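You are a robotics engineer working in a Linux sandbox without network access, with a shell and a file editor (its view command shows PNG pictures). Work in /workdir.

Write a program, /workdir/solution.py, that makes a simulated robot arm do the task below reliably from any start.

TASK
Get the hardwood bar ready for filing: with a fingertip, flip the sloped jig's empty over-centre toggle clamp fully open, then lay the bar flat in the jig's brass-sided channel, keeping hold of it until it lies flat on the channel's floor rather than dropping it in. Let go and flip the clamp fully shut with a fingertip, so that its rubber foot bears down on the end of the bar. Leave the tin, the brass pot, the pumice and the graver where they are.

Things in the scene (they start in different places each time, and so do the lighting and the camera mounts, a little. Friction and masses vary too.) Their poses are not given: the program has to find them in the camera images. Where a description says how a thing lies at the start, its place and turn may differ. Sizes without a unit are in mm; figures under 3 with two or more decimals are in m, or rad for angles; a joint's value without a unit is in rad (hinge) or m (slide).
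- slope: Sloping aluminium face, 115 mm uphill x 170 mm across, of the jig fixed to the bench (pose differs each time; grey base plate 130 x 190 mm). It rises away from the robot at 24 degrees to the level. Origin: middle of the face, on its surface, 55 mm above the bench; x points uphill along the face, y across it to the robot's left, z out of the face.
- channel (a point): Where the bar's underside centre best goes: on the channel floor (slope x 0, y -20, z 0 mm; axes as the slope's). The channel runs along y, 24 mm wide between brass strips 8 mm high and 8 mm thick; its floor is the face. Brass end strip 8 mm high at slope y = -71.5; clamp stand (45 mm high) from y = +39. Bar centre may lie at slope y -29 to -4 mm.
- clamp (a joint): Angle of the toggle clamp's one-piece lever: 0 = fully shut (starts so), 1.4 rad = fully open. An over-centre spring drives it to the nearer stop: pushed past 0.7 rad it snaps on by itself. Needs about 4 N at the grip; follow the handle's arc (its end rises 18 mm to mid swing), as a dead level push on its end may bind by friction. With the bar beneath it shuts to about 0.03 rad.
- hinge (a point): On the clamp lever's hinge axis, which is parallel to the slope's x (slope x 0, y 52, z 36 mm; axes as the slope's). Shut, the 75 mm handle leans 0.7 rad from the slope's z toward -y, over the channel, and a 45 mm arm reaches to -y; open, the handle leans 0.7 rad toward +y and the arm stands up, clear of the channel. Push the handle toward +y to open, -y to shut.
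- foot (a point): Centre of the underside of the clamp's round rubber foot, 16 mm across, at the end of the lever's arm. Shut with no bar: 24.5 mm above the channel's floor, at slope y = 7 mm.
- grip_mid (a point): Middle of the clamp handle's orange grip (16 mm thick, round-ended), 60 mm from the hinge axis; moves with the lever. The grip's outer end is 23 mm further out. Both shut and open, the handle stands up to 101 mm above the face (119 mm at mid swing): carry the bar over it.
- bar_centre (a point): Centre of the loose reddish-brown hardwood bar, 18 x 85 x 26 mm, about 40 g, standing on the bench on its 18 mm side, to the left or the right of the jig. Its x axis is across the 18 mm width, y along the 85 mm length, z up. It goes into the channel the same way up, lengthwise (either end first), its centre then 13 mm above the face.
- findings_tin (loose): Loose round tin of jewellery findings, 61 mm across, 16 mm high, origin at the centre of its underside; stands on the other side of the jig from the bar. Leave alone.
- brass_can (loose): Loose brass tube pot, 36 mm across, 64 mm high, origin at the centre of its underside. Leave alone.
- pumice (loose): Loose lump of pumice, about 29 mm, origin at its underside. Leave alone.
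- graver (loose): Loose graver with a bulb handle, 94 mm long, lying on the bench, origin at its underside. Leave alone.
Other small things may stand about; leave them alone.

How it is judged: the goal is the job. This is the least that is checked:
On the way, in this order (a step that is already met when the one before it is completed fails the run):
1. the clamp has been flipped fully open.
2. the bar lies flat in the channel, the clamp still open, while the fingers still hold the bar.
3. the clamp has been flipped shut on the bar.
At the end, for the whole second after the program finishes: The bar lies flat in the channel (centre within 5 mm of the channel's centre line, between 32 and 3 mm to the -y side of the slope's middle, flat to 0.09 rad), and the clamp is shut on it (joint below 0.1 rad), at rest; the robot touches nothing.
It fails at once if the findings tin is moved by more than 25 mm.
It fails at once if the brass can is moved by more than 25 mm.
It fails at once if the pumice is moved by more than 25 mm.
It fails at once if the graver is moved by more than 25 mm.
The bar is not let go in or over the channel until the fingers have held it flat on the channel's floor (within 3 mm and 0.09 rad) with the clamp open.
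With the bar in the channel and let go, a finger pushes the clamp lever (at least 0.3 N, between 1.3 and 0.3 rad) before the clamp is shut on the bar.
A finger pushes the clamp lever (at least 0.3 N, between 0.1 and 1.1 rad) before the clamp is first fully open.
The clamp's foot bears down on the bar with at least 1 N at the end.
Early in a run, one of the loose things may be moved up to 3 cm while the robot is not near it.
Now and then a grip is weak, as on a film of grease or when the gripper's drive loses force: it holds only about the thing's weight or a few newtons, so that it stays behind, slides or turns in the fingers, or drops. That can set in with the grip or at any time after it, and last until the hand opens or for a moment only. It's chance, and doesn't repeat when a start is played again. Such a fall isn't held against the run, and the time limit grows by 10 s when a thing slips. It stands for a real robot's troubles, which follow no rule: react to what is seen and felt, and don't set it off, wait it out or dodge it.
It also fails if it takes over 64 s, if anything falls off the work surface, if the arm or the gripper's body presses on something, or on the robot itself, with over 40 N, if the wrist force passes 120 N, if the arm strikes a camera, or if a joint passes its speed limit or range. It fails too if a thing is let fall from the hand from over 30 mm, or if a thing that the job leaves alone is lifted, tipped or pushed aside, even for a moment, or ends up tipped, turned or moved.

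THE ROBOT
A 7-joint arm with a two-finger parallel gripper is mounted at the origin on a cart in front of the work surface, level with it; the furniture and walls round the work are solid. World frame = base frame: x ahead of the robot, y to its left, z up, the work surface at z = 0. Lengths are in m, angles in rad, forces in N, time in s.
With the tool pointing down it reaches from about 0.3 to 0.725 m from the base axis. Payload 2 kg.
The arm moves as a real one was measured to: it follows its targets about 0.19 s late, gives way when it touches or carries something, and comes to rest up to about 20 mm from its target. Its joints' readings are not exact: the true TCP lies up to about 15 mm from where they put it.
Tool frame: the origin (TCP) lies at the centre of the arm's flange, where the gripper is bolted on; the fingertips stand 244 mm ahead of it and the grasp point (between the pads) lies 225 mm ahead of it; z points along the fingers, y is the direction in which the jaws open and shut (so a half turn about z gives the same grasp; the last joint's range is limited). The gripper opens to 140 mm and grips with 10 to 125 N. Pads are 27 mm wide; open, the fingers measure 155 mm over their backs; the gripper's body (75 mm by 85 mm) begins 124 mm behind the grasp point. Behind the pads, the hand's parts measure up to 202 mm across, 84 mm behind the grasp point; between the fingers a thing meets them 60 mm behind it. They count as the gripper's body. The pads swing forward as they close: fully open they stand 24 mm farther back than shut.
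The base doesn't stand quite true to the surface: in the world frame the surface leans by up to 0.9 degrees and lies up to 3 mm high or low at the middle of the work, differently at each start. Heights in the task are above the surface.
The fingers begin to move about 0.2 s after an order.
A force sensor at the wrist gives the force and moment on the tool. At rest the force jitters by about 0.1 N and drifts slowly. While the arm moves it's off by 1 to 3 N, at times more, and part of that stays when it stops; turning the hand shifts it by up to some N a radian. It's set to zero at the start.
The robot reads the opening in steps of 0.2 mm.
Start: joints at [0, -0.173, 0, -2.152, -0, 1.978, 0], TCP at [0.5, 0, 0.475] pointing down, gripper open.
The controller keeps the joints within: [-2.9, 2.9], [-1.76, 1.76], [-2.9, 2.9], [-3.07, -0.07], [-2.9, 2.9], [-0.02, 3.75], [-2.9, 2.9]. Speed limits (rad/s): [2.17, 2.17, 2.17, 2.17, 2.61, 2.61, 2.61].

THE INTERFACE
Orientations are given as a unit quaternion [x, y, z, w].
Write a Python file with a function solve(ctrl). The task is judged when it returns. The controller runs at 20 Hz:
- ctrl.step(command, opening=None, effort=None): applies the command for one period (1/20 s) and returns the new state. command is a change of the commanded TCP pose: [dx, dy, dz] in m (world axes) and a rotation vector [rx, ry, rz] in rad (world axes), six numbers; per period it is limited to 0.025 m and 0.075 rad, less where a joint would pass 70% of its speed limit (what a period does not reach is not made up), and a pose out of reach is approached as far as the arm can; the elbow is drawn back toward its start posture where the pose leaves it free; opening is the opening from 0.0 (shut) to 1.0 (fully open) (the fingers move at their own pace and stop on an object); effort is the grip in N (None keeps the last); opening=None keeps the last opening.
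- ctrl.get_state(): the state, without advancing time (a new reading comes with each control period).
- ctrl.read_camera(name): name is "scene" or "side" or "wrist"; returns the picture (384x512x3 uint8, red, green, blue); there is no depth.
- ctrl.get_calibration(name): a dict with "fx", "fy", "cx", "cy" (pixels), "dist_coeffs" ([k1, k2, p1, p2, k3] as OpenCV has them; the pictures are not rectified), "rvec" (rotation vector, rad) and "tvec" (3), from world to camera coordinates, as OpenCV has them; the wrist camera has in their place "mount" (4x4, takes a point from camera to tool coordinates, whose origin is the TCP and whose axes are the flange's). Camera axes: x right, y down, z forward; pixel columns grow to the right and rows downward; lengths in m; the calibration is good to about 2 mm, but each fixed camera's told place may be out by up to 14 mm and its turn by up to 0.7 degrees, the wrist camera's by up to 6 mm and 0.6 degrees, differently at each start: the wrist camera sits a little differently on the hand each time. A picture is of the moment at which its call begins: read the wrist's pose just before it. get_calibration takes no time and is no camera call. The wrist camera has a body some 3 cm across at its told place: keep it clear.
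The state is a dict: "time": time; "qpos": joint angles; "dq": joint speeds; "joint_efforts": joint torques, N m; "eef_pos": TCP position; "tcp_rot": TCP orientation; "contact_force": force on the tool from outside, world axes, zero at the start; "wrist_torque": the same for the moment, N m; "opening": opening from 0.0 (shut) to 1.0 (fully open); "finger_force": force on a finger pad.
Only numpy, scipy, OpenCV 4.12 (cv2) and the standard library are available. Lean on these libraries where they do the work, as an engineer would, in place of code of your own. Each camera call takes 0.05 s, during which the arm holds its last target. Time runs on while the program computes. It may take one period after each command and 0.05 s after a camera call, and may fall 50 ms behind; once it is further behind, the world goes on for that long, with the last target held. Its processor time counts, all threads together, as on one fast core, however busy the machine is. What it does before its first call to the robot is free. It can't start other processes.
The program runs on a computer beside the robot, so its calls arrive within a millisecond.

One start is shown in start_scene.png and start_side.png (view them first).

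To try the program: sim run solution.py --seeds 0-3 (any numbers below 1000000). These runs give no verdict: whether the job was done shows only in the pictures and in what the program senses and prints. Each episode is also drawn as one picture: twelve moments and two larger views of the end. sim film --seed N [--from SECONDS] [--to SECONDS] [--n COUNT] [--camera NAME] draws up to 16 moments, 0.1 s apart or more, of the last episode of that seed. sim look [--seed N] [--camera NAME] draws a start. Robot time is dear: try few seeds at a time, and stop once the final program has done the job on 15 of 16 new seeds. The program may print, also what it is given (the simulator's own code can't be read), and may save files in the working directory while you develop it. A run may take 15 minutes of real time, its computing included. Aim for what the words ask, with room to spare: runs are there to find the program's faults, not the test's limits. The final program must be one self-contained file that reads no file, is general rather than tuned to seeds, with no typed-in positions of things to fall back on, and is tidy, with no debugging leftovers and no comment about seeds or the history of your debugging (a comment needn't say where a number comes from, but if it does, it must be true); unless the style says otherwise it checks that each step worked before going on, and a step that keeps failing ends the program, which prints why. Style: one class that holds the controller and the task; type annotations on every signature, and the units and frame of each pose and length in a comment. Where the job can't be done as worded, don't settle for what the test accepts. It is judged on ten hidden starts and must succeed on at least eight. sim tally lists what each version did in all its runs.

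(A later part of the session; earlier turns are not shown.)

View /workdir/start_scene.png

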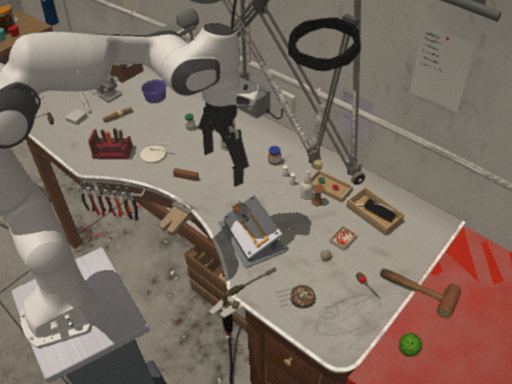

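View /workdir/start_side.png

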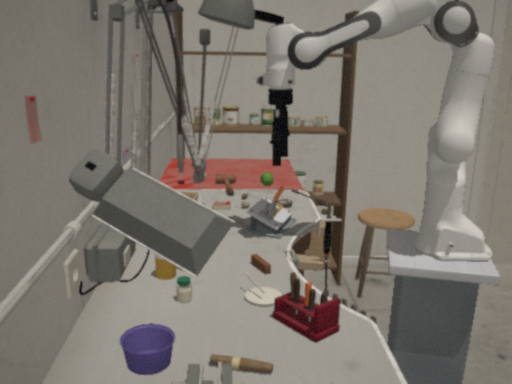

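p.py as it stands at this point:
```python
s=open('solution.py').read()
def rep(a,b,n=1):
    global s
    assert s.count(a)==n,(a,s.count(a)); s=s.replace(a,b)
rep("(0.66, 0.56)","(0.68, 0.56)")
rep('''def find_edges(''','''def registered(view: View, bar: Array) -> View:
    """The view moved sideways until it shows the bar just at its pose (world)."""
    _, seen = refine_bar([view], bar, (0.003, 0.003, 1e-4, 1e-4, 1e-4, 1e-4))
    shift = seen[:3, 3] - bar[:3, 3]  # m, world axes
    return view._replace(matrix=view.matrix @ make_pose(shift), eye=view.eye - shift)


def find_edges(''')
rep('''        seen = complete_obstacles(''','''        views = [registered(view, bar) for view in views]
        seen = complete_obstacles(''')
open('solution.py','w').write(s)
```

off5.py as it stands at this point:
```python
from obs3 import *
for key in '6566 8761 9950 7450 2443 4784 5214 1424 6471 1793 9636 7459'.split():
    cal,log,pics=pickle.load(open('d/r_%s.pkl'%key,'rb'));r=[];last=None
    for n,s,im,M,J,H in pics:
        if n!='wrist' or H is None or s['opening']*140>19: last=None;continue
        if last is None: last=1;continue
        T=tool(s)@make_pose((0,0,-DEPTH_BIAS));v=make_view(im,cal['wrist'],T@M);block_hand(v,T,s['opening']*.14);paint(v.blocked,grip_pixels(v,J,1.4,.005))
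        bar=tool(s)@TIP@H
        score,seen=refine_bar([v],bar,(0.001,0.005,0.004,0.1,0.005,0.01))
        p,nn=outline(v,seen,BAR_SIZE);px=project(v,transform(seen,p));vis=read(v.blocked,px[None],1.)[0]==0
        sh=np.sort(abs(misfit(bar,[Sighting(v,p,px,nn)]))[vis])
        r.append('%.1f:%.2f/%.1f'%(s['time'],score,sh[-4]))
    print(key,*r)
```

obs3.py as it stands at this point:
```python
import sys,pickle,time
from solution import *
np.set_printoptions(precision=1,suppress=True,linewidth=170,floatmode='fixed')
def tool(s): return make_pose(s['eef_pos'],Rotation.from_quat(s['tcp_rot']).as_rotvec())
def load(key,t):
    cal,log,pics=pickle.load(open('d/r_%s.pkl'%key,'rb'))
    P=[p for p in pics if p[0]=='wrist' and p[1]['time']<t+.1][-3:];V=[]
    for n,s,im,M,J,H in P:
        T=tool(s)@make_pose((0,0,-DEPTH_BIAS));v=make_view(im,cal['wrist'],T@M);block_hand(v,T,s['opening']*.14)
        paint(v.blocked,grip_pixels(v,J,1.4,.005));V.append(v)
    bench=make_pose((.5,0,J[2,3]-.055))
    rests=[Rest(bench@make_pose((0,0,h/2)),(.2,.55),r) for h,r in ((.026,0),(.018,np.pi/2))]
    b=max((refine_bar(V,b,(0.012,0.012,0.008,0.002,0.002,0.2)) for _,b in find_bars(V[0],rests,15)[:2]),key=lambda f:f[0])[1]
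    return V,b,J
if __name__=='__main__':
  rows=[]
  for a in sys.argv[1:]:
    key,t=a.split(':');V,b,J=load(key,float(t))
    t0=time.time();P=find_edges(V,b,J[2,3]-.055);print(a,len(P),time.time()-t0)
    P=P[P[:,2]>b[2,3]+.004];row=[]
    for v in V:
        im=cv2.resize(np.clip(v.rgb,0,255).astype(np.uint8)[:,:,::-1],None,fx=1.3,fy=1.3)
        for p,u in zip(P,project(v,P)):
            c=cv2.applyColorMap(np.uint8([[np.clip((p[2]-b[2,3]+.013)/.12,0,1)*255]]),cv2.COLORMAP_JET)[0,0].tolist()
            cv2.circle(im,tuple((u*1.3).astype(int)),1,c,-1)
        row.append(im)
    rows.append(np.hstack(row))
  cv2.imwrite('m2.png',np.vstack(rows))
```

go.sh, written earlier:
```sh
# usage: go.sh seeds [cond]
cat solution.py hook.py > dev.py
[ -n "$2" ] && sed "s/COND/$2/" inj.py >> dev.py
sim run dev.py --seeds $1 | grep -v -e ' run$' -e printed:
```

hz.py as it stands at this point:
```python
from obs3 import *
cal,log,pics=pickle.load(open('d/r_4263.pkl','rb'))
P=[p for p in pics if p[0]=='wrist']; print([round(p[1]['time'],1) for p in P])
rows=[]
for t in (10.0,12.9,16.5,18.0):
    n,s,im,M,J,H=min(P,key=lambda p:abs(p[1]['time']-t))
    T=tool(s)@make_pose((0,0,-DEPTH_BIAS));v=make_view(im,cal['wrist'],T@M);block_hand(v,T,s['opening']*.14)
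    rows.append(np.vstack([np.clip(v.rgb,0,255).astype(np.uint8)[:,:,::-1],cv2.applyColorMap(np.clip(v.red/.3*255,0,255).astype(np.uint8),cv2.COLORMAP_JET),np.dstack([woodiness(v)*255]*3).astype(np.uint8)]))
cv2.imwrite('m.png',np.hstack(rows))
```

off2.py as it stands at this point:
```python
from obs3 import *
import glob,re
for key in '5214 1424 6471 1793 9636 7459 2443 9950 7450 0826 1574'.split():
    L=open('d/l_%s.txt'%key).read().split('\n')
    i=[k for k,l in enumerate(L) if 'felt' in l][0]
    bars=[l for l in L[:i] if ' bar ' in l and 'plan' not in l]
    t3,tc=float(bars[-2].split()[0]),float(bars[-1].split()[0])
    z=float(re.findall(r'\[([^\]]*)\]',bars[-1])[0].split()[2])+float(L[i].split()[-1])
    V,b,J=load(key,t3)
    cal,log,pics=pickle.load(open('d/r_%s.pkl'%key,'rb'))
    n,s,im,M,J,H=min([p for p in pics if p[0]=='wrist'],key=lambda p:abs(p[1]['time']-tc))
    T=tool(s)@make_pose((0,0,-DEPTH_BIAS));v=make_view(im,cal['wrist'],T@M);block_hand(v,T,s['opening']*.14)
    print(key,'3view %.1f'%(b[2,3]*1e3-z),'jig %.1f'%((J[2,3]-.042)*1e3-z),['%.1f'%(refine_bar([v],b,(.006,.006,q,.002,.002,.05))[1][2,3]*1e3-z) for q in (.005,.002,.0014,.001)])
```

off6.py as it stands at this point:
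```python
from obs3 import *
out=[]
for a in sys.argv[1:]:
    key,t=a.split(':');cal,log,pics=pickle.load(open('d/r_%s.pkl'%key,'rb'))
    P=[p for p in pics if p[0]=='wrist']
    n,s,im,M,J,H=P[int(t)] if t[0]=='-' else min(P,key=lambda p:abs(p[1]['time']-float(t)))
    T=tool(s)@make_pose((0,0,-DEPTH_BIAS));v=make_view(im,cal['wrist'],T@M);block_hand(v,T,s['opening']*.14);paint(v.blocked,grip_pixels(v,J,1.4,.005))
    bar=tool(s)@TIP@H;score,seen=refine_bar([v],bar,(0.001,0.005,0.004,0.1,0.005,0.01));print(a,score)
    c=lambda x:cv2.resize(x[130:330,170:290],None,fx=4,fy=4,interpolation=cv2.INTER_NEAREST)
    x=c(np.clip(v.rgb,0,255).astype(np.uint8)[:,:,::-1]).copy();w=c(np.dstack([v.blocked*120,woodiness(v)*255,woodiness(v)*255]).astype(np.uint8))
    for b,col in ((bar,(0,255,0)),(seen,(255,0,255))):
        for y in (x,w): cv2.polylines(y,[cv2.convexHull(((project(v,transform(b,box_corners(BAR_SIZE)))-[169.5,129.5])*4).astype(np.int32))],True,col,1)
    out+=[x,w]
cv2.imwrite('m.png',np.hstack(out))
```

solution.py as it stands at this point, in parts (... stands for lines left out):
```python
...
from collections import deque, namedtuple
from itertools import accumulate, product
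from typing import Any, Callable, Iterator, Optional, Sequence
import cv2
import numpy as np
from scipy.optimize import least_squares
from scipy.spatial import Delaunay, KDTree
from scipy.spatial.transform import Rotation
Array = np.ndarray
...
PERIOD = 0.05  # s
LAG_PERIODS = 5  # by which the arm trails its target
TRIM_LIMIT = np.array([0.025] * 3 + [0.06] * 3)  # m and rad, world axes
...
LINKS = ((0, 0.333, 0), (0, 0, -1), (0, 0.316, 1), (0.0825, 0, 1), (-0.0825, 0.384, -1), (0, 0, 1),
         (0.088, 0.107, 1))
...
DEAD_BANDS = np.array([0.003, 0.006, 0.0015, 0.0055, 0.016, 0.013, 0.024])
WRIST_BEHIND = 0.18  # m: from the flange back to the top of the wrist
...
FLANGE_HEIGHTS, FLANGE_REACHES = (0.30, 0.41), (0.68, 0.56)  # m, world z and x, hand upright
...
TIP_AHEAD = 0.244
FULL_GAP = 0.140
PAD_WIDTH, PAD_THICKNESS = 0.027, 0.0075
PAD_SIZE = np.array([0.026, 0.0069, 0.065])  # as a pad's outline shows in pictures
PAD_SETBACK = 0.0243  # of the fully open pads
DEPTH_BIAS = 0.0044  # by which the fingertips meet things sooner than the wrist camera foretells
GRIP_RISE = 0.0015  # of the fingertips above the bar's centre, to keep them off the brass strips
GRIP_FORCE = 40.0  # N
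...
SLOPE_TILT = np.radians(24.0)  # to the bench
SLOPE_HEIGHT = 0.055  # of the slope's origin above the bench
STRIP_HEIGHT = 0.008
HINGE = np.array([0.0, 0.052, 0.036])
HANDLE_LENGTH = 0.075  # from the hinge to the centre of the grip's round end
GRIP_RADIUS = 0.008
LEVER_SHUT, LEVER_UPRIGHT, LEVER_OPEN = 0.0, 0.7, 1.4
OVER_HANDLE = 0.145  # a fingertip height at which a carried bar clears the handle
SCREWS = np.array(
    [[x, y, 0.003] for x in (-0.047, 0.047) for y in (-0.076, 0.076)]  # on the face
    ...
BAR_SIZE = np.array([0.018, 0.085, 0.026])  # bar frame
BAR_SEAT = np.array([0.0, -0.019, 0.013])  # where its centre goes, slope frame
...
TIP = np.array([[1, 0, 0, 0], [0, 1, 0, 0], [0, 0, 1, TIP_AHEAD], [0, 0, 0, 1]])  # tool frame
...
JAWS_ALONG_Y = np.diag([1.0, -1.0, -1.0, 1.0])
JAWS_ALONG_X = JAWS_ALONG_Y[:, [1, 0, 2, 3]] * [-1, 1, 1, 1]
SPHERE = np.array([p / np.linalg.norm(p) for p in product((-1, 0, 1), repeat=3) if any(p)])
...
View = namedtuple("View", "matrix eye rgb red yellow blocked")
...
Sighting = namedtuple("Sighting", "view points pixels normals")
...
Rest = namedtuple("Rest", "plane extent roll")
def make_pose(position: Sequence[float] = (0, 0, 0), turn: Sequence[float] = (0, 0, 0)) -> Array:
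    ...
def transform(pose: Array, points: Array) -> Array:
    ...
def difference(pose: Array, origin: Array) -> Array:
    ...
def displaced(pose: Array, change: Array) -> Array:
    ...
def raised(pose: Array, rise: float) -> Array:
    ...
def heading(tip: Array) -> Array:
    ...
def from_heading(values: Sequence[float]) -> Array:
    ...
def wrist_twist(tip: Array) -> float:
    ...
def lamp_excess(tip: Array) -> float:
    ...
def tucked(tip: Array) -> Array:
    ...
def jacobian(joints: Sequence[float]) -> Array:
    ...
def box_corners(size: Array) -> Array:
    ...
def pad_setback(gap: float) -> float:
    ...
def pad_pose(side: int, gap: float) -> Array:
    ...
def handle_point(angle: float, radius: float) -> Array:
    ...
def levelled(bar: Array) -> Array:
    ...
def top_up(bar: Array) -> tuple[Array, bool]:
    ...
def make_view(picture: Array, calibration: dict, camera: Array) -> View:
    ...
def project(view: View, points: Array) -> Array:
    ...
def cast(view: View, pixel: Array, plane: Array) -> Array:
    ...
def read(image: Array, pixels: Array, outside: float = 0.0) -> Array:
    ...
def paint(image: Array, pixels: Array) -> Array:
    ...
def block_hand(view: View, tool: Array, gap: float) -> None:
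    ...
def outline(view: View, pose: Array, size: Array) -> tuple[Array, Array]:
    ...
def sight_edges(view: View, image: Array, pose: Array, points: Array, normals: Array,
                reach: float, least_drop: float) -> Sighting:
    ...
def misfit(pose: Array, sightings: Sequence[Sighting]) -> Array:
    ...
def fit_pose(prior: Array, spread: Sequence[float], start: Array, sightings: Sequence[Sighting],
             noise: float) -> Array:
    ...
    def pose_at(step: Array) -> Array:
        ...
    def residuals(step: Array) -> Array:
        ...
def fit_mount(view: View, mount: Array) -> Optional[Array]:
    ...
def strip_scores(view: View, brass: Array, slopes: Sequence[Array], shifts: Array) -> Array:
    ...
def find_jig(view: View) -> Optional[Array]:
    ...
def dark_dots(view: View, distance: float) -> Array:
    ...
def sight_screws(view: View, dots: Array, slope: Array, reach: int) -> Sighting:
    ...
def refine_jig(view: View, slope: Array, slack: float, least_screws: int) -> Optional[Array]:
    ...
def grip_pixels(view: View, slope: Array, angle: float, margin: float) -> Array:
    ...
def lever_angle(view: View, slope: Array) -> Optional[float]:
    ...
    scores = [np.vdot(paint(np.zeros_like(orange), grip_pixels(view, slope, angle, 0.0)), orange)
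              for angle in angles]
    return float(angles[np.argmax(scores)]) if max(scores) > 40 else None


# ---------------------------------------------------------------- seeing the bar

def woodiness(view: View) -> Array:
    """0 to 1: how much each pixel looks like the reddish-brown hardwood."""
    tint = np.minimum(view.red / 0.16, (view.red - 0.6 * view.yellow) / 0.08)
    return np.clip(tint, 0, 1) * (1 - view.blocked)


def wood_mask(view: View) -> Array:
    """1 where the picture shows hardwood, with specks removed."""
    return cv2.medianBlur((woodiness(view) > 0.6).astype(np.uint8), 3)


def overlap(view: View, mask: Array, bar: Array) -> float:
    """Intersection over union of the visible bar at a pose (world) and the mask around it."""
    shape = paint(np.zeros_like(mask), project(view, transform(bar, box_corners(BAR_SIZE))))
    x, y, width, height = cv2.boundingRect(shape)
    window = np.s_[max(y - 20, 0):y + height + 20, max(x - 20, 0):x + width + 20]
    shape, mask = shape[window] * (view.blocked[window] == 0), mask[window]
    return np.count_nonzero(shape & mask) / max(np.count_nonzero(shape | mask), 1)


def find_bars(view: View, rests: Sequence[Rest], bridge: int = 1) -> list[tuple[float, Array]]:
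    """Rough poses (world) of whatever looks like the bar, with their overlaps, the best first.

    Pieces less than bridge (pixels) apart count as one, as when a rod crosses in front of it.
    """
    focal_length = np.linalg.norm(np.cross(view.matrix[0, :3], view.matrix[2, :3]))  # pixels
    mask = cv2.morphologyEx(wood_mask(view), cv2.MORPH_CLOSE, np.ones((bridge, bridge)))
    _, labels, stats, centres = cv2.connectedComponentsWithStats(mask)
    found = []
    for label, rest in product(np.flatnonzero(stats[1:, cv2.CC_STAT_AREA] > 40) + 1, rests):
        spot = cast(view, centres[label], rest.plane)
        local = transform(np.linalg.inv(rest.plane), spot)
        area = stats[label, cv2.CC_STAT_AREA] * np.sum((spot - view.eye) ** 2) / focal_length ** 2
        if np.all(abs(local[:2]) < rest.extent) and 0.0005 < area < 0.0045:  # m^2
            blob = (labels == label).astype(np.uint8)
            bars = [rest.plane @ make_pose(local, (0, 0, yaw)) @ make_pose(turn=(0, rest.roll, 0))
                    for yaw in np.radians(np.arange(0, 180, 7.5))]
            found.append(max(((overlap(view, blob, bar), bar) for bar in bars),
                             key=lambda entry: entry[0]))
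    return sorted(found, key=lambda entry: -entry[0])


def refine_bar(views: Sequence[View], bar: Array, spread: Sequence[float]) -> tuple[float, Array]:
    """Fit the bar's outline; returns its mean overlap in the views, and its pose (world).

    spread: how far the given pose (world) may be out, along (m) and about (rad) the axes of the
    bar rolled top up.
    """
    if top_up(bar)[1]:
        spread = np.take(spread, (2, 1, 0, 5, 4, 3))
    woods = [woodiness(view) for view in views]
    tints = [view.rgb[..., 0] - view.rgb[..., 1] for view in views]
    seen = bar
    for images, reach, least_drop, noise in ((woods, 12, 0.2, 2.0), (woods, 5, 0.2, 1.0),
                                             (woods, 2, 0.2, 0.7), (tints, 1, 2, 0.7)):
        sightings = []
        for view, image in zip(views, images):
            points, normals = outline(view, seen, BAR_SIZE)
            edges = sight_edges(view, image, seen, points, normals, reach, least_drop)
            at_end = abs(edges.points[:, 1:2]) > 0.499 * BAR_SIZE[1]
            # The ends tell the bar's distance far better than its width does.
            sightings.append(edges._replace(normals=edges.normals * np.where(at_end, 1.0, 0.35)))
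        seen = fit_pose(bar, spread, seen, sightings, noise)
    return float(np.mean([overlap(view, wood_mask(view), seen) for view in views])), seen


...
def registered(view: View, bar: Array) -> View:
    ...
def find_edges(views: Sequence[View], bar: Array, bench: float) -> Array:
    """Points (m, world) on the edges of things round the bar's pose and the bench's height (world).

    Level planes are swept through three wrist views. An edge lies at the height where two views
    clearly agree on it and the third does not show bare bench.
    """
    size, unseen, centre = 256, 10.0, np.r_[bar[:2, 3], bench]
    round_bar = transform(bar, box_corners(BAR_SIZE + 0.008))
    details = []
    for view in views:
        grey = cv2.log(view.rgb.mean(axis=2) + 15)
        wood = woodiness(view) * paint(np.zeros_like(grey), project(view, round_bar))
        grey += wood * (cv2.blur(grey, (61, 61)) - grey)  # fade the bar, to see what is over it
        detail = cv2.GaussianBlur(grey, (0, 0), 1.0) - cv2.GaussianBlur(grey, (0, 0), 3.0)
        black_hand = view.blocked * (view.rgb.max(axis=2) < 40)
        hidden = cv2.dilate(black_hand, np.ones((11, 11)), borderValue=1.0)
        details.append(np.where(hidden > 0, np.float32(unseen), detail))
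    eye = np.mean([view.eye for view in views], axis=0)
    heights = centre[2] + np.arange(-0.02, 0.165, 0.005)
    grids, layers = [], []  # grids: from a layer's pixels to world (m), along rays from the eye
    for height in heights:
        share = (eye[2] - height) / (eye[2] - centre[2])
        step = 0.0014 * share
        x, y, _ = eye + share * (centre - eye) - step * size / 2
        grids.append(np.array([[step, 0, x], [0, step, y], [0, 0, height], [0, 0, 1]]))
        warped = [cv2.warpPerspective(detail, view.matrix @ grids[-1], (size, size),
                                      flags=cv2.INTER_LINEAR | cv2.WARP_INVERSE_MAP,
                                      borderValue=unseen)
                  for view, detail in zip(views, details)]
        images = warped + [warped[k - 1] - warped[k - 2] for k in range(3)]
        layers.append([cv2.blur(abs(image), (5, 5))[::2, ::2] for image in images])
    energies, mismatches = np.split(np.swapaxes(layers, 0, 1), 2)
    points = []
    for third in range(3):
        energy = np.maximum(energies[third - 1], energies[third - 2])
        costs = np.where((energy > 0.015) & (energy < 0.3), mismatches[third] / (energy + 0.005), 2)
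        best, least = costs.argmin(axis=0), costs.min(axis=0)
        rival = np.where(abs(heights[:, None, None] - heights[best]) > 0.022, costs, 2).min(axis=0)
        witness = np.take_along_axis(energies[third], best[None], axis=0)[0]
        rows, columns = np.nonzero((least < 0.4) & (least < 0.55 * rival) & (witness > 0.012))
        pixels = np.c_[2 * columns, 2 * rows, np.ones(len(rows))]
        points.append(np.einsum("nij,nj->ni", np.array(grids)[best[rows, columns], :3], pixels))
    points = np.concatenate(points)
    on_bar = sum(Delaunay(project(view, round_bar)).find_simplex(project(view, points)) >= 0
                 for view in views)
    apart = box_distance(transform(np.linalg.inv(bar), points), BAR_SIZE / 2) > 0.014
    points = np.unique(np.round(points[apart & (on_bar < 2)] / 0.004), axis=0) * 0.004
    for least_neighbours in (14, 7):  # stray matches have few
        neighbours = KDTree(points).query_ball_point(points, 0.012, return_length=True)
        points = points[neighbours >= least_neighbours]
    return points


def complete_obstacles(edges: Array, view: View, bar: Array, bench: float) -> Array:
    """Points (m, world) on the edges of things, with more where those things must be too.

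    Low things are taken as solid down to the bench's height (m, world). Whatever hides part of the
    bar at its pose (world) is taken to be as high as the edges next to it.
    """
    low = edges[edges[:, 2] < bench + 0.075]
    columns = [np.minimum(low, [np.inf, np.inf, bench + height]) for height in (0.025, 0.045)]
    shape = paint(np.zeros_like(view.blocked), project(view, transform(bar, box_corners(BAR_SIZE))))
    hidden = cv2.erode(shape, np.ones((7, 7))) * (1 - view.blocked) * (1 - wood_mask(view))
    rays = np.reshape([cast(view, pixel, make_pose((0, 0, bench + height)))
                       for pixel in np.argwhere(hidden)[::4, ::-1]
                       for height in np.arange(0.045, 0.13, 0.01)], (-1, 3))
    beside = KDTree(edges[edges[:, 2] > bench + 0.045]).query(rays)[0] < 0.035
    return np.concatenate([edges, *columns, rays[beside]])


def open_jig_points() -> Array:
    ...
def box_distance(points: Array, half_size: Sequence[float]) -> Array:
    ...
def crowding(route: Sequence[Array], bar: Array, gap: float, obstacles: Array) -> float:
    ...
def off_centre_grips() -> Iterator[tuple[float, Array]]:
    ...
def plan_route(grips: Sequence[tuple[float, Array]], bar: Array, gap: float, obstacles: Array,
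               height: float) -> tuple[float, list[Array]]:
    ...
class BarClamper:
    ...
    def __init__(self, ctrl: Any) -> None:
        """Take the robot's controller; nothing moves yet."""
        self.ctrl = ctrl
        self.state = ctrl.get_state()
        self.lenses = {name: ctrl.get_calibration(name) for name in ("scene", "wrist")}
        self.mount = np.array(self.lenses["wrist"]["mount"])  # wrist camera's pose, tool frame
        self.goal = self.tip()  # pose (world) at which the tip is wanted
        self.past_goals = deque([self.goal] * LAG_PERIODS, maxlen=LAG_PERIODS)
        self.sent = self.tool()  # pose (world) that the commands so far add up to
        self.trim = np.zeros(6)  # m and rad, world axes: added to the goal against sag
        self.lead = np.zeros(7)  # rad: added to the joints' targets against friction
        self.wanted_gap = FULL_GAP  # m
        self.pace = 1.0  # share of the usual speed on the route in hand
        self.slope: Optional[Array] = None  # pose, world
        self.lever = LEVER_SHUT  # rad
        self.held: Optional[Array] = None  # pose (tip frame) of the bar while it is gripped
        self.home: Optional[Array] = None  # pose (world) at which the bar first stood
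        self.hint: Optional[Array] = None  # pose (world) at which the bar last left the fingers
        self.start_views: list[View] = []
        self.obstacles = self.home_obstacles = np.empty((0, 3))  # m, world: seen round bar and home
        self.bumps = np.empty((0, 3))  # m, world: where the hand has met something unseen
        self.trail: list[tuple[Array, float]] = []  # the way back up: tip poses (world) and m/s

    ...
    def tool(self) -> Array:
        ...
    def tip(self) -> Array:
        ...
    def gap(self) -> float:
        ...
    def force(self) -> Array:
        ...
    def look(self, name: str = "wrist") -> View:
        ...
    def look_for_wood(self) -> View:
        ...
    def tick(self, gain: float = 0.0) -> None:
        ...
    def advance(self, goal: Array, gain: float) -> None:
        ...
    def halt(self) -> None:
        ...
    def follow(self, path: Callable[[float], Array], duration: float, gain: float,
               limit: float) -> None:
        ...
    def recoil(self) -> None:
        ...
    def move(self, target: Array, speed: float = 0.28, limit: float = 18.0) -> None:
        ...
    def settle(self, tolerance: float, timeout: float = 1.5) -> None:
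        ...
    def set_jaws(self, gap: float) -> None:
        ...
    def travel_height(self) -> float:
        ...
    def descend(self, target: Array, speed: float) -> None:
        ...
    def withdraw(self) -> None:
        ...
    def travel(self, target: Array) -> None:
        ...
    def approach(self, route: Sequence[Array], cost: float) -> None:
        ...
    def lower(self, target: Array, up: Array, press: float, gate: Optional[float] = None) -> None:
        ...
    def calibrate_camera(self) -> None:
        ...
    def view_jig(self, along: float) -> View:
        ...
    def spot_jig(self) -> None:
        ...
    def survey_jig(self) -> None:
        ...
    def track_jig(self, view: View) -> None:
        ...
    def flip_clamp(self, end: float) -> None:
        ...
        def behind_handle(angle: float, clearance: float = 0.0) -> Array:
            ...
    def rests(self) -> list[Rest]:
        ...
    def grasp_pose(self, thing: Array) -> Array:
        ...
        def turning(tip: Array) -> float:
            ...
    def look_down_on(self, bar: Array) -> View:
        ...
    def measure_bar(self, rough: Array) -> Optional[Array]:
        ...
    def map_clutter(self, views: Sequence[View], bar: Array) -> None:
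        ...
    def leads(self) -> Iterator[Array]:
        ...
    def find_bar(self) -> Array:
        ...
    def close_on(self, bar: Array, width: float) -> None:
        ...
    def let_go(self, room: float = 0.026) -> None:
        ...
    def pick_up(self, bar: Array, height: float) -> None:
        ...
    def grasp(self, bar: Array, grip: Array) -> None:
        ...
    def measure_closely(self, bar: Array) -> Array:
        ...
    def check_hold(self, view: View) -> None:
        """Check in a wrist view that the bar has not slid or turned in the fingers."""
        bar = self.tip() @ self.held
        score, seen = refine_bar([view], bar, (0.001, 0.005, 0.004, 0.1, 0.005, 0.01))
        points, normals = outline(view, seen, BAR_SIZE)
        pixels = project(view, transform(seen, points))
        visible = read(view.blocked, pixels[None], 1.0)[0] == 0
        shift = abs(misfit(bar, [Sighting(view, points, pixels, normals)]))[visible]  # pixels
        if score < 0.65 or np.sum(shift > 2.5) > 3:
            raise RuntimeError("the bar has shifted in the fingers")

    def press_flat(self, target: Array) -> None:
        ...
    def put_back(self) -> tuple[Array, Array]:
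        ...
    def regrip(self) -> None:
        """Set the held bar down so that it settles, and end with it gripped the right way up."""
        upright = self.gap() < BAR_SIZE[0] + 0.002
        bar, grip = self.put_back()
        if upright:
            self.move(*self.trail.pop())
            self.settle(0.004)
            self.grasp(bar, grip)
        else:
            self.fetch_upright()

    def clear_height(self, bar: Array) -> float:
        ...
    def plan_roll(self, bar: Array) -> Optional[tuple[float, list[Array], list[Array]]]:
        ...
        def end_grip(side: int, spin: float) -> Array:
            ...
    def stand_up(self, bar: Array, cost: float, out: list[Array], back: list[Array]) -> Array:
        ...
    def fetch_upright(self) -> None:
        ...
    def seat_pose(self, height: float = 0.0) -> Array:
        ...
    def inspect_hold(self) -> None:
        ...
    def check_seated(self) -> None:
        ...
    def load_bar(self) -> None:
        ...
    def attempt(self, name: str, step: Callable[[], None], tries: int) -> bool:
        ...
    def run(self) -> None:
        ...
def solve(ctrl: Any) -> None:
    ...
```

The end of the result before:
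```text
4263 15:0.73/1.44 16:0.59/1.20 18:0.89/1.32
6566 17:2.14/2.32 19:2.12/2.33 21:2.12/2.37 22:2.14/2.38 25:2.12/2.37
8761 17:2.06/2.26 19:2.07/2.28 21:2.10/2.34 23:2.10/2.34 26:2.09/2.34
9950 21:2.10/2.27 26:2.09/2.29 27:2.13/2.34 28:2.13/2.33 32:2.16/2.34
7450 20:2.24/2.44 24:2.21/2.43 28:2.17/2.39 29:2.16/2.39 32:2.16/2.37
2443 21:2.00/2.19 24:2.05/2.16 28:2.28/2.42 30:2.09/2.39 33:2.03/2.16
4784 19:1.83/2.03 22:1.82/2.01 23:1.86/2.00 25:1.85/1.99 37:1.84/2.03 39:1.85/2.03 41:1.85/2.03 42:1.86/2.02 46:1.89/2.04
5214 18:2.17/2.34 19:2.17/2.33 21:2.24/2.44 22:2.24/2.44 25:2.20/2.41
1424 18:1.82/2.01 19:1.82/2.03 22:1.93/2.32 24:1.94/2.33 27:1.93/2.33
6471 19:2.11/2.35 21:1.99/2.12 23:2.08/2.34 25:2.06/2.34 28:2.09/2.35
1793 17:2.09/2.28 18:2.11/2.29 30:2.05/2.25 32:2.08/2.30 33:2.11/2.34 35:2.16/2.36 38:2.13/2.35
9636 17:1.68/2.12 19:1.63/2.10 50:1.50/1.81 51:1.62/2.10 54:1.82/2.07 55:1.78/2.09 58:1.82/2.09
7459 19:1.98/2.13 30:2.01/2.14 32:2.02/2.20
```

```bash
cd /workdir; cat > p.py <<'E'
s=open('solution.py').read()
def rep(a,b,n=1):
    global s
    assert s.count(a)==n,(a,s.count(a)); s=s.replace(a,b)
rep('''def woodiness(view: View) -> Array:
    """0 to 1: how much each pixel looks like the reddish-brown hardwood."""
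    tint = np.minimum(view.red / 0.16, (view.red - 0.6 * view.yellow) / 0.08)
    return np.clip(tint, 0, 1) * (1 - view.blocked)


def wood_mask(view: View) -> Array:
    """1 where the picture shows hardwood, with specks removed."""
    return cv2.medianBlur((woodiness(view) > 0.6).astype(np.uint8), 3)
''','''def silhouette(view: View, bar: Array) -> Array:
    """1 where the bar at a pose (world) falls in the picture."""
    pixels = project(view, transform(bar, box_corners(BAR_SIZE)))
    return paint(np.zeros(view.blocked.shape, np.uint8), pixels)


def woodiness(view: View, bar: Optional[Array] = None) -> Array:
    """0 to 1: how much each pixel looks like the reddish-brown hardwood.

    Given the bar's rough pose (world), it allows for a smear on the lens that pales the bar.
    """
    tint = np.minimum(view.red / 0.16, (view.red - 0.6 * view.yellow) / 0.08) * (1 - view.blocked)
    sample = [] if bar is None else tint[(silhouette(view, bar) > 0) & (tint > 0.3)]
    if len(sample) > 100:
        tint /= np.clip(0.65 * np.quantile(sample, 0.15), 0.4, 1.0)
    return np.clip(tint, 0, 1)


def wood_mask(wood: Array) -> Array:
    """1 where a picture's woodiness shows hardwood, with specks removed."""
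    return cv2.medianBlur((wood > 0.6).astype(np.uint8), 3)
''')
rep("    shape = paint(np.zeros_like(mask), project(view, transform(bar, box_corners(BAR_SIZE))))\n","    shape = silhouette(view, bar)\n")
rep("cv2.morphologyEx(wood_mask(view), cv2","cv2.morphologyEx(wood_mask(woodiness(view)), cv2")
rep("woods = [woodiness(view) for view in views]","woods = [woodiness(view, bar) for view in views]")
rep("    return float(np.mean([overlap(view, wood_mask(view), seen) for view in views])), seen","    scores = [overlap(view, wood_mask(wood), seen) for view, wood in zip(views, woods)]\n    return float(np.mean(scores)), seen")
rep("wood = woodiness(view) * paint(","wood = woodiness(view, bar) * paint(")
rep('''    shape = paint(np.zeros_like(view.blocked), project(view, transform(bar, box_corners(BAR_SIZE))))
    hidden = cv2.erode(shape, np.ones((7, 7))) * (1 - view.blocked) * (1 - wood_mask(view))
''','''    core = cv2.erode(silhouette(view, bar), np.ones((7, 7)))
    hidden = core * (1 - view.blocked) * (1 - wood_mask(woodiness(view, bar)))
''')
open('solution.py','w').write(s)
E
python off2.py > o2a.txt 2>&1; sed -i "s/'5214 1424 6471 1793 9636 7459 2443 9950 7450 0826 1574'/'5214 1424 6471 1793 9636 7459 0826 1574'/" off2.py; python off2.py > o2a.txt; python p.py; sed -i "s/'6566 8761/'4263 6566 8761/" off5.py; sed -i 's/woodiness(v)/woodiness(v,bar)/g' off6.py; python off5.py; cat o2a.txt; python off2.py; awk 'length>100' solution.py
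cat > hz3.py <<'E'
from obs3 import *
V,b,J=load('4263',10.0); print('3view',b[:3,3]*1e3,'jig',(J[2,3]-.042)*1e3, refine_bar(V,b,(0.012,0.012,0.008,0.002,0.002,0.2))[0])
cal,log,pics=pickle.load(open('d/r_4263.pkl','rb'))
n,s,im,M,J,H=min([p for p in pics if p[0]=='wrist'],key=lambda p:abs(p[1]['time']-12.9))
T=tool(s)@make_pose((0,0,-DEPTH_BIAS));v=make_view(im,cal['wrist'],T@M);block_hand(v,T,s['opening']*.14)
sc,c=refine_bar([v],b,(.006,.006,.002,.002,.002,.05));print(sc,c[:3,3]*1e3)
H=None
for n,s,im,M,J,H0 in pics:
    if n!='wrist' or H0 is None: continue
    T=tool(s)@make_pose((0,0,-DEPTH_BIAS));v=make_view(im,cal['wrist'],T@M);block_hand(v,T,s['opening']*.14);paint(v.blocked,grip_pixels(v,J,1.4,.005))
    tip=tool(s)@TIP
    if H is None:
        H=np.linalg.inv(tip)@c; H[:3,:3]=H0[:3,:3];H[1,3]=0
        sc,seen=refine_bar([v],tip@H,(0.001, 0.003, 0.0005, 0.005, 0.003, 0.008));H=np.linalg.inv(tip)@seen;print(sc,H[:3,3]*1e3);continue
    bar=tip@H
    score,seen=refine_bar([v],bar,(0.001,0.005,0.004,0.1,0.005,0.01))
    p,nn=outline(v,seen,BAR_SIZE);px=project(v,transform(seen,p));vis=read(v.blocked,px[None],1.)[0]==0
    print(s['time'],score,np.sort(abs(misfit(bar,[Sighting(v,p,px,nn)]))[vis])[-4])
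E
python hz3.py
```

```text
4263 16.5:0.95/0.6 18.0:0.86/0.4
6566 18.8:0.94/1.9 20.6:0.93/0.8 22.2:0.94/1.1 25.4:0.94/1.1
8761 19.0:0.91/0.4 20.9:0.92/0.7 22.6:0.92/0.5 26.0:0.93/0.3
9950 25.7:0.95/0.3 26.7:0.91/0.1 28.5:0.95/0.2 32.1:0.97/1.4
7450 24.1:0.95/0.4 27.8:0.94/0.4 29.4:0.94/0.6 32.4:0.95/0.4
2443 23.9:0.94/0.6 28.0:0.94/0.3 29.8:0.94/0.4 32.7:0.97/0.3
4784 21.7:0.92/0.2 23.0:0.94/2.9 24.8:0.93/3.1 39.2:0.94/0.3 40.5:0.96/0.6 42.3:0.92/0.2 45.7:0.94/6.4
5214 19.0:0.96/0.2 20.6:0.93/0.2 22.4:0.93/0.2 25.3:0.93/0.6
1424 19.1:0.84/0.5 22.3:0.93/0.3 24.0:0.94/0.4 27.1:0.93/0.3
6471 21.0:0.94/0.4 22.8:0.93/0.2 24.6:0.94/0.7 27.6:0.95/0.3
1793 18.4:0.95/0.3 31.6:0.94/0.4 33.1:0.94/0.4 34.8:0.93/0.8 37.9:0.94/0.6
9636 18.6:0.95/0.2 51.2:0.94/0.2 53.7:0.93/0.4 55.4:0.94/0.3 58.3:0.93/0.2
7459 31.6:0.96/0.3
5214 3view -4.3 jig -1.3 ['-2.1', '-3.1', '-4.5', '-4.4']
1424 3view 0.8 jig 5.0 ['0.4', '0.5', '0.5', '0.6']
6471 3view -2.1 jig 2.1 ['0.7', '0.3', '-0.1', '-0.6']
1793 3view -1.9 jig -0.2 ['-0.0', '-0.2', '-0.5', '-0.8']
9636 3view -1.3 jig 2.6 ['-0.4', '-0.5', '-0.6', '-0.7']
7459 3view -2.5 jig -1.4 ['-0.4', '-0.7', '-1.0', '-1.4']
0826 3view 1.2 jig -4.6 ['0.4', '0.5', '0.6', '0.8']
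1574 3view 1.9 jig -2.8 ['1.1', '1.2', '1.3', '1.5']
5214 3view -4.3 jig -1.3 ['-2.1', '-3.1', '-4.5', '-4.4']
1424 3view 0.8 jig 5.0 ['0.4', '0.5', '0.5', '0.6']
6471 3view -2.1 jig 2.1 ['0.7', '0.3', '-0.1', '-0.6']
1793 3view -1.9 jig -0.2 ['-0.0', '-0.2', '-0.5', '-0.8']
9636 3view -1.2 jig 2.6 ['-0.4', '-0.5', '-0.6', '-0.7']
7459 3view -2.5 jig -1.4 ['-0.4', '-0.7', '-1.0', '-1.4']
0826 3view 1.2 jig -4.6 ['0.4', '0.6', '0.6', '0.8']
1574 3view 1.9 jig -2.8 ['1.1', '1.2', '1.3', '1.4']
3view [575.2 292.8  21.1] jig 25.54187049835422 0.9283515253175936
0.9497764017887856 [573.0 295.9  21.0]
0.9582695252679939 [-2.7  0.2 -3.4]
16.4917 0.9512566641279513 0.2583665178186547
18.0417 0.8530997304582211 0.33508977113083166
```

```bash
cd /workdir; cat > p.py <<'E'
s=open('solution.py').read()
def rep(a,b,n=1):
    global s
    assert s.count(a)==n,(a,s.count(a)); s=s.replace(a,b)
rep('''        self.home: Optional''','''        self.regripped = False
        self.home: Optional''')
rep('''        if score < 0.65 or np.sum(shift > 2.5) > 3:
''','''        # A small shift that outlives a regrip may be the picture's fault; touchdown will tell.
        if score < 0.65 or np.sum(shift > (6.0 if self.regripped else 2.5)) > 3:
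''')
rep('''        upright = self.gap() < BAR_SIZE[0] + 0.002
''','''        self.regripped = True
        upright = self.gap() < BAR_SIZE[0] + 0.002
''')
open('solution.py','w').write(s)
E
python p.py; awk 'length>100' solution.py; sh go.sh 2000; cat d/l_4263.txt
```

```text
seed 2000: stopped at 64.00 s: out of time (64.0 s, 4.88 s of it while the program computed)
  peaks (forces smoothed over 0.04 s; joint_speed as a share of its limit): {'wrist_N': 13.47, 'joint_speed': 0.69}
    26.7 s, lay the bar in the channel: the bar does not lie in the channel
    38.8 s, lay the bar in the channel: the fingers got no proper grip on the bar
    50.0 s, lay the bar in the channel: the fingers got no proper grip on the bar
    57.7 s, lay the bar in the channel: the bar does not show between the fingers
    saved 4263 ['6.7 lever 1.45', '10.0 plan cost 0.0 crowd 0.0 n=674 legs 3 tip in bar [0.0 0.0 1.5] tilt 0 twist 0.1', '21.8 lowered [-0.9  1.7 -0.7 -3.5 -0.6  1.7]', '22.6 lowered [-0.9  2.4 -0.2 -6.7  1.6  2.2]', '30.5 plan cost 131.9 crowd 127.1 n=363 legs 4 tip in bar [ 2.9 -0.0  2.3] tilt 39 twist 0.1', '30.5 plan cost 653.7 crowd 499.8 n=363 legs 4 tip in bar [ 2.9 -0.0 -2.3] tilt 39 twist 0.1', '30.5 plan cost 1.6 crowd 0.0 n=363 legs 4 tip in bar [-1.5 -0.0  0.0] tilt 0 twist 1.7', '42.9 plan cost 209.3 crowd 204.6 n=284 legs 4 tip in bar [2.9 0.0 2.3] tilt 39 twist 0.1', '42.9 plan cost 252.8 crowd 90.3 n=284 legs 4 tip in bar [ 2.9  0.0 -2.3] tilt 39 twist 0.1', '42.9 plan cost 1.6 crowd 0.0 n=284 legs 4 tip in bar [-1.5  0.0  0.0] tilt 0 twist 1.7', '54.1 plan cost 1.6 crowd 0.0 n=409 legs 4 tip in bar [0.0 0.0 1.5] tilt 31 twist 1.7', '61.6 plan cost 189.6 crowd 184.8 n=263 legs 4 tip in bar [ 2.9 -0.0  2.3] tilt 39 twist 0.1', '61.6 plan cost 341.3 crowd 178.3 n=263 legs 4 tip in bar [ 2.9 -0.0 -2.3] tilt 39 twist 0.1', '61.6 plan cost 1.6 crowd 0.0 n=263 legs 4 tip in bar [-1.5 -0.0  0.0] tilt 0 twist 1.7']
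seed 2000 drawn, picture: /workdir/pics/film_56_2000.png
1.1 jig 0.009 [ -0.5   1.2  14.1 -16.9   0.6  -5.0]
1.1 > flip_clamp
6.7 jig 0.003 [ 0.1  0.4 -0.1 -1.4  0.5 -1.0]
6.7 lever 1.45
6.7 > find_bar
10.0 bar 0.93 [575.2 292.8  21.1] [ 0.9  7.4 -4.4 -0.0  0.3 14.4]
10.0 bar 0.93 [575.2 292.8  21.1] [ 0.9  7.4 -4.4 -0.0  0.3 14.4]
10.0 bar 0.91 [574.9 292.5  21.1] [-0.1  0.3 -0.0 -0.0  0.0 -0.0]
10.0 bar 0.90 [575.6 292.5  21.1] [-0.4 -0.2 -0.0  0.0  0.0 -0.0]
10.0 bar 0.96 [575.0 293.3  21.1] [ 0.6 -0.1 -0.0 -0.0 -0.0  0.0]
10.0 > pick_up
10.0 plan cost 0.0 crowd 0.0 n=674 legs 3 tip in bar [0.0 0.0 1.5] tilt 0 twist 0.1
13.1 bar 0.95 [572.7 295.8  21.7] [3.8 1.1 0.6 0.0 0.4 4.7]
14.3 > close_on
14.8 gap 15.3 42
14.8 bar 0.95 [573.6 294.9  21.9] [-0.1 -0.4  0.2  0.0  0.2  0.1]
16.5 bar 0.94 [577.4 299.2 189.1] [ 0.1  0.1  0.8 10.7  0.6 -0.6]
18.0 jig 0.003 [-0.0  0.8 -0.8  0.2  1.1  0.0]
18.0 bar 0.85 [534.2 -64.2 199.0] [ 0.2 -0.0  1.1 27.2  0.7 -2.7]
19.6 jig 0.003 [-0.4  2.6  1.3  0.6  1.0  3.6]
19.6 bar 0.74 [573.3 -63.9 108.8] [ 0.1  0.3  1.8 14.8 -0.0  0.0]
19.6 > lower
21.8 lowered [-0.9  1.7 -0.7 -3.5 -0.6  1.7]
21.8 > lower
22.6 lowered [-0.9  2.4 -0.2 -6.7  1.6  2.2]
22.6 jig 0.003 [-0.2  0.2  0.5  2.6  0.6  0.2]
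22.6 > let_go
26.7 jig 0.003 [ 0.0 -3.9 -0.3 -2.9 -2.4 -4.2]
26.7 bar 0.56 [586.2 -65.5  79.7] [ -0.8  -0.5  -0.1   1.0  -5.9 -61.5]
26.7 > find_bar
30.5 bar 0.60 [581.3 -68.8  78.2] [-7.5 -8.1 52.3 -0.1  0.2 33.7]
30.5 bar 0.63 [583.0 -69.1  81.0] [ 2.0  1.9 -1.7 -0.1 -0.8 -1.1]
30.5 bar 0.64 [581.4 -68.7  79.9] [-57.9  -8.8  -8.0  28.6  -0.1  -0.0]
30.5 bar 0.63 [582.0 -68.9  82.1] [-3.7  0.9  2.7 97.9  0.1 -0.1]
30.5 bar 0.63 [584.3 -69.2  85.2] [-5.6 -0.5 -1.4 23.5 -0.0  0.0]
30.5 bar 0.63 [582.6 -69.6  83.1] [  4.8   0.7   0.3  -0.0   0.7 131.6]
30.5 bar 0.63 [581.8 -68.7  79.9] [-57.9 -11.0 -16.0  42.8  -0.1   0.0]
30.5 bar 0.56 [583.1 -68.5  76.9] [12.6 11.8 50.9  0.2 -0.1 45.7]
30.5 bar 0.66 [580.8 -71.2  87.8] [ -0.5  -2.4   9.5 -72.5 190.7 -68.3]
30.5 bar 0.67 [583.0 -68.6  78.9] [  -0.8    0.5   -1.9  -22.7 -114.8   -3.3]
30.5 bar 0.66 [581.7 -68.7  83.0] [  -3.1   -0.0    0.3   -6.6 -152.7  -55.0]
30.5 bar 0.65 [581.5 -68.8  83.7] [ -1.7  -0.0   0.2  24.5 184.1 -58.2]
30.5 bar 0.66 [582.3 -74.2 105.7] [ -19.4   -5.1    6.7   59.5 -305.6   94.7]
30.5 bar 0.67 [583.0 -68.6  78.9] [  1.3  -1.1  -3.9  22.7 113.8  -5.0]
30.5 bar 0.65 [581.9 -68.7  83.2] [  -3.3    0.0    0.1  -17.7 -133.9  -84.4]
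30.5 bar 0.67 [582.3 -68.8  79.3] [   0.7    0.3    2.4   44.0 -188.5   65.9]
30.5 bar 0.61 [581.8 -69.4  79.9] [ 0.0 -0.7  0.4  0.0 -0.0  0.0]
30.5 bar 0.64 [581.0 -68.6  79.9] [-0.0  0.1 -0.4  0.0 -0.0 -0.0]
30.5 bar 0.65 [582.0 -68.7  79.9] [ 0.0 -0.0  0.6  0.0 -0.0  0.0]
30.5 plan cost 131.9 crowd 127.1 n=363 legs 4 tip in bar [ 2.9 -0.0  2.3] tilt 39 twist 0.1
30.5 plan cost 653.7 crowd 499.8 n=363 legs 4 tip in bar [ 2.9 -0.0 -2.3] tilt 39 twist 0.1
30.5 > pick_up
30.5 plan cost 1.6 crowd 0.0 n=363 legs 4 tip in bar [-1.5 -0.0  0.0] tilt 0 twist 1.7
35.4 bar 0.75 [582.9 -68.3  80.2] [-0.3  0.4  1.5 14.6 -0.0  0.0]
38.0 > close_on
38.8 > find_bar
42.9 bar 0.58 [581.2 -69.2  77.0] [  6.1  12.8  51.0   0.2  -0.1 151.3]
42.9 bar 0.62 [586.5 -62.2  55.3] [ -33.3    6.1    2.1 -119.6    0.1   -0.1]
42.9 bar 0.62 [583.4 -69.4  80.0] [ 1.3 -1.1 -2.8 -0.0 -0.8 -4.2]
42.9 bar 0.62 [582.3 -69.2  80.9] [-2.5 -1.7  1.9 -2.3  0.1 -0.1]
42.9 bar 0.62 [582.8 -69.3  81.6] [-3.0  2.8 -0.9 87.3  0.1 -0.1]
42.9 bar 0.63 [583.6 -69.3  79.0] [-2.7  3.6 -3.7 -0.1 -0.9 -4.9]
42.9 bar 0.64 [582.0 -69.0  79.3] [-57.3  -5.9 -12.6 145.4  -0.2  -0.0]
42.9 bar 0.60 [582.3 -69.3  77.2] [-11.7  -5.6  51.2  -0.0   0.1 -77.3]
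42.9 bar 0.66 [582.7 -68.7  77.5] [  -1.5   -0.5    0.5 -135.4 -193.8    0.7]
42.9 bar 0.65 [582.2 -68.9  82.0] [-26.7   6.7   4.2  16.0 144.9 109.7]
42.9 bar 0.67 [583.3 -69.2  78.1] [  -0.9    0.3   -1.7   -8.9 -126.5   -4.8]
42.9 bar 0.65 [582.1 -69.1  81.3] [ -0.4   0.0  -0.0   4.1 176.7 -22.6]
42.9 bar 0.63 [582.4 -69.6  83.9] [ -2.2  -0.3   0.5  12.2 178.7 -52.0]
42.9 bar 0.67 [583.3 -69.2  78.0] [  -0.7    0.2   -0.8   -8.0 -126.5   -4.0]
42.9 bar 0.65 [582.1 -68.9  82.1] [  -2.9    0.0    0.1   12.2 -140.8 -106.7]
42.9 bar 0.66 [582.7 -69.3  77.9] [  0.4  -0.0   0.6  -4.3 199.6 -64.1]
42.9 bar 0.59 [581.7 -69.4  79.3] [ 0.0 -0.4 -0.3  0.0 -0.0  0.0]
42.9 bar 0.66 [583.8 -69.0  79.3] [-0.0  0.0  1.7  0.0  0.0 -0.0]
42.9 bar 0.62 [581.4 -68.8  79.3] [-0.0  0.1 -0.7 -0.0  0.0  0.0]
42.9 plan cost 209.3 crowd 204.6 n=284 legs 4 tip in bar [2.9 0.0 2.3] tilt 39 twist 0.1
42.9 plan cost 252.8 crowd 90.3 n=284 legs 4 tip in bar [ 2.9  0.0 -2.3] tilt 39 twist 0.1
42.9 > pick_up
42.9 plan cost 1.6 crowd 0.0 n=284 legs 4 tip in bar [-1.5  0.0  0.0] tilt 0 twist 1.7
46.6 bar 0.74 [583.2 -67.5  79.4] [-0.1  1.5  1.1 26.9 -0.0  0.0]
49.1 > close_on
50.0 > find_bar
54.1 bar 0.59 [581.8 -69.3  77.2] [ -7.2 -12.6  51.2  -0.2   0.1  35.2]
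54.1 bar 0.61 [586.8 -61.8  54.0] [ -32.0    6.3    2.0 -118.6    0.1   -0.1]
54.1 bar 0.63 [583.5 -69.4  80.0] [ 1.3 -1.6 -2.8  0.0 -0.8 -0.9]
54.1 bar 0.62 [582.7 -69.2  80.6] [-2.1 -2.3  1.9  1.9  0.1 -0.1]
54.1 bar 0.64 [583.5 -69.4  79.7] [-2.2  2.3 -3.1  0.0 -0.8 -1.9]
54.1 bar 0.62 [582.8 -69.3  81.5] [ -2.8   1.6  -0.7 102.9   0.1  -0.1]
54.1 bar 0.64 [582.2 -69.0  79.9] [-57.9  -7.4 -12.2 140.4  -0.2  -0.1]
54.1 bar 0.60 [581.5 -69.3  77.3] [-11.2  -8.4  51.3  -0.2   0.1  29.0]
54.1 bar 0.67 [582.7 -68.8  78.0] [  0.9   0.5   0.8 131.6 191.6 -14.8]
54.1 bar 0.65 [582.1 -68.8  82.2] [-28.2   7.1   4.6  14.8 157.3 121.4]
54.1 bar 0.68 [583.2 -69.2  78.5] [  -0.8    0.3   -1.2  -10.8 -125.6   -6.6]
54.1 bar 0.62 [584.2 -69.3  83.0] [ -1.5  -0.0   2.4   6.7 -64.4 -34.5]
54.1 bar 0.68 [583.3 -69.2  78.2] [  -0.8    0.2   -1.3   -9.4 -125.6   -5.9]
54.1 bar 0.63 [584.2 -69.4  83.0] [ -0.9  -0.2   1.9  29.2 -54.1 -29.1]
54.1 bar 0.65 [582.2 -69.0  82.4] [  -2.5   -0.1    0.0   16.8 -146.3 -102.5]
54.1 bar 0.67 [582.6 -68.8  78.3] [  1.2   0.5   1.0 130.0 191.5  -9.5]
54.1 bar 0.62 [583.6 -69.6  78.4] [ 0.3 -0.4 -0.0  0.0  0.0  0.0]
54.1 bar 0.74 [583.0 -69.0  78.0] [-0.3  0.2 -0.0 -0.0 -0.0 -0.0]
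54.1 bar 0.64 [583.4 -69.1  78.3] [0.1 0.1 0.0 0.0 0.0 0.0]
54.1 > pick_up
54.1 plan cost 1.6 crowd 0.0 n=409 legs 4 tip in bar [0.0 0.0 1.5] tilt 31 twist 1.7
57.7 bar 0.59 [585.2 -72.6  79.4] [ 2.3 -3.4  0.0 -0.0  0.0 -3.6]
57.7 > find_bar
61.6 bar 0.59 [581.3 -69.0  78.1] [ -6.7 -11.5  52.1  -0.1   0.2  30.7]
61.6 bar 0.62 [583.1 -69.4  81.0] [ 2.8 -0.2 -1.8  0.1 -0.9 -2.8]
61.6 bar 0.63 [582.0 -68.7  79.3] [-57.3  12.8   5.0 -86.7   0.1  -0.0]
61.6 bar 0.62 [582.1 -69.2  83.2] [-4.6 -1.5  3.7 97.8  0.1 -0.0]
61.6 bar 0.63 [584.1 -69.2  83.2] [-3.9  3.1  0.1  3.8  0.0 -0.1]
61.6 bar 0.64 [582.5 -68.9  81.0] [-59.0  -6.3 -13.3 153.8  -0.3  -0.1]
61.6 bar 0.61 [579.7 -75.6 100.6] [   1.7   -2.9   17.5   -0.1    0.1 -120.6]
61.6 bar 0.57 [583.4 -69.1  78.0] [ -12.4   -4.3   52.0   -0.1    0.0 -177.4]
61.6 bar 0.66 [582.4 -68.2  79.3] [  1.1   0.7   1.1 159.3 186.4  -2.3]
61.6 bar 0.67 [583.0 -69.0  79.5] [  -0.7    0.4   -1.3  -11.4 -120.5   -2.5]
61.6 bar 0.65 [581.9 -68.8  83.6] [ -4.3   0.2   0.1  -9.4 149.2 105.2]
61.6 bar 0.64 [584.2 -69.2  84.3] [ -0.2  -0.0   2.3  33.6 -73.7 -26.5]
61.6 bar 0.65 [585.1 -68.6  81.6] [   1.9    0.6    0.2   43.2 -188.8  100.6]
61.6 bar 0.64 [584.3 -69.1  82.9] [ -2.0  -0.1   1.9  -3.1 178.2 -23.0]
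61.6 bar 0.61 [579.2 -76.8 103.2] [  0.7  -1.2   2.5 -62.6 -11.8   4.6]
61.6 bar 0.66 [581.9 -69.6  81.3] [ -1.5  -0.3   3.3  37.5 171.8 -81.5]
61.6 bar 0.63 [581.6 -69.4  81.0] [-0.0 -0.4 -0.9  0.0 -0.0  0.0]
61.6 bar 0.65 [583.4 -69.0  81.0] [ 0.0 -0.1  0.9 -0.0 -0.0  0.0]
61.6 bar 0.61 [581.5 -68.7  81.0] [-0.0  0.2 -1.0  0.0 -0.0  0.0]
61.6 plan cost 189.6 crowd 184.8 n=263 legs 4 tip in bar [ 2.9 -0.0  2.3] tilt 39 twist 0.1
61.6 plan cost 341.3 crowd 178.3 n=263 legs 4 tip in bar [ 2.9 -0.0 -2.3] tilt 39 twist 0.1
61.6 > pick_up
61.6 plan cost 1.6 crowd 0.0 n=263 legs 4 tip in bar [-1.5 -0.0  0.0] tilt 0 twist 1.7
```

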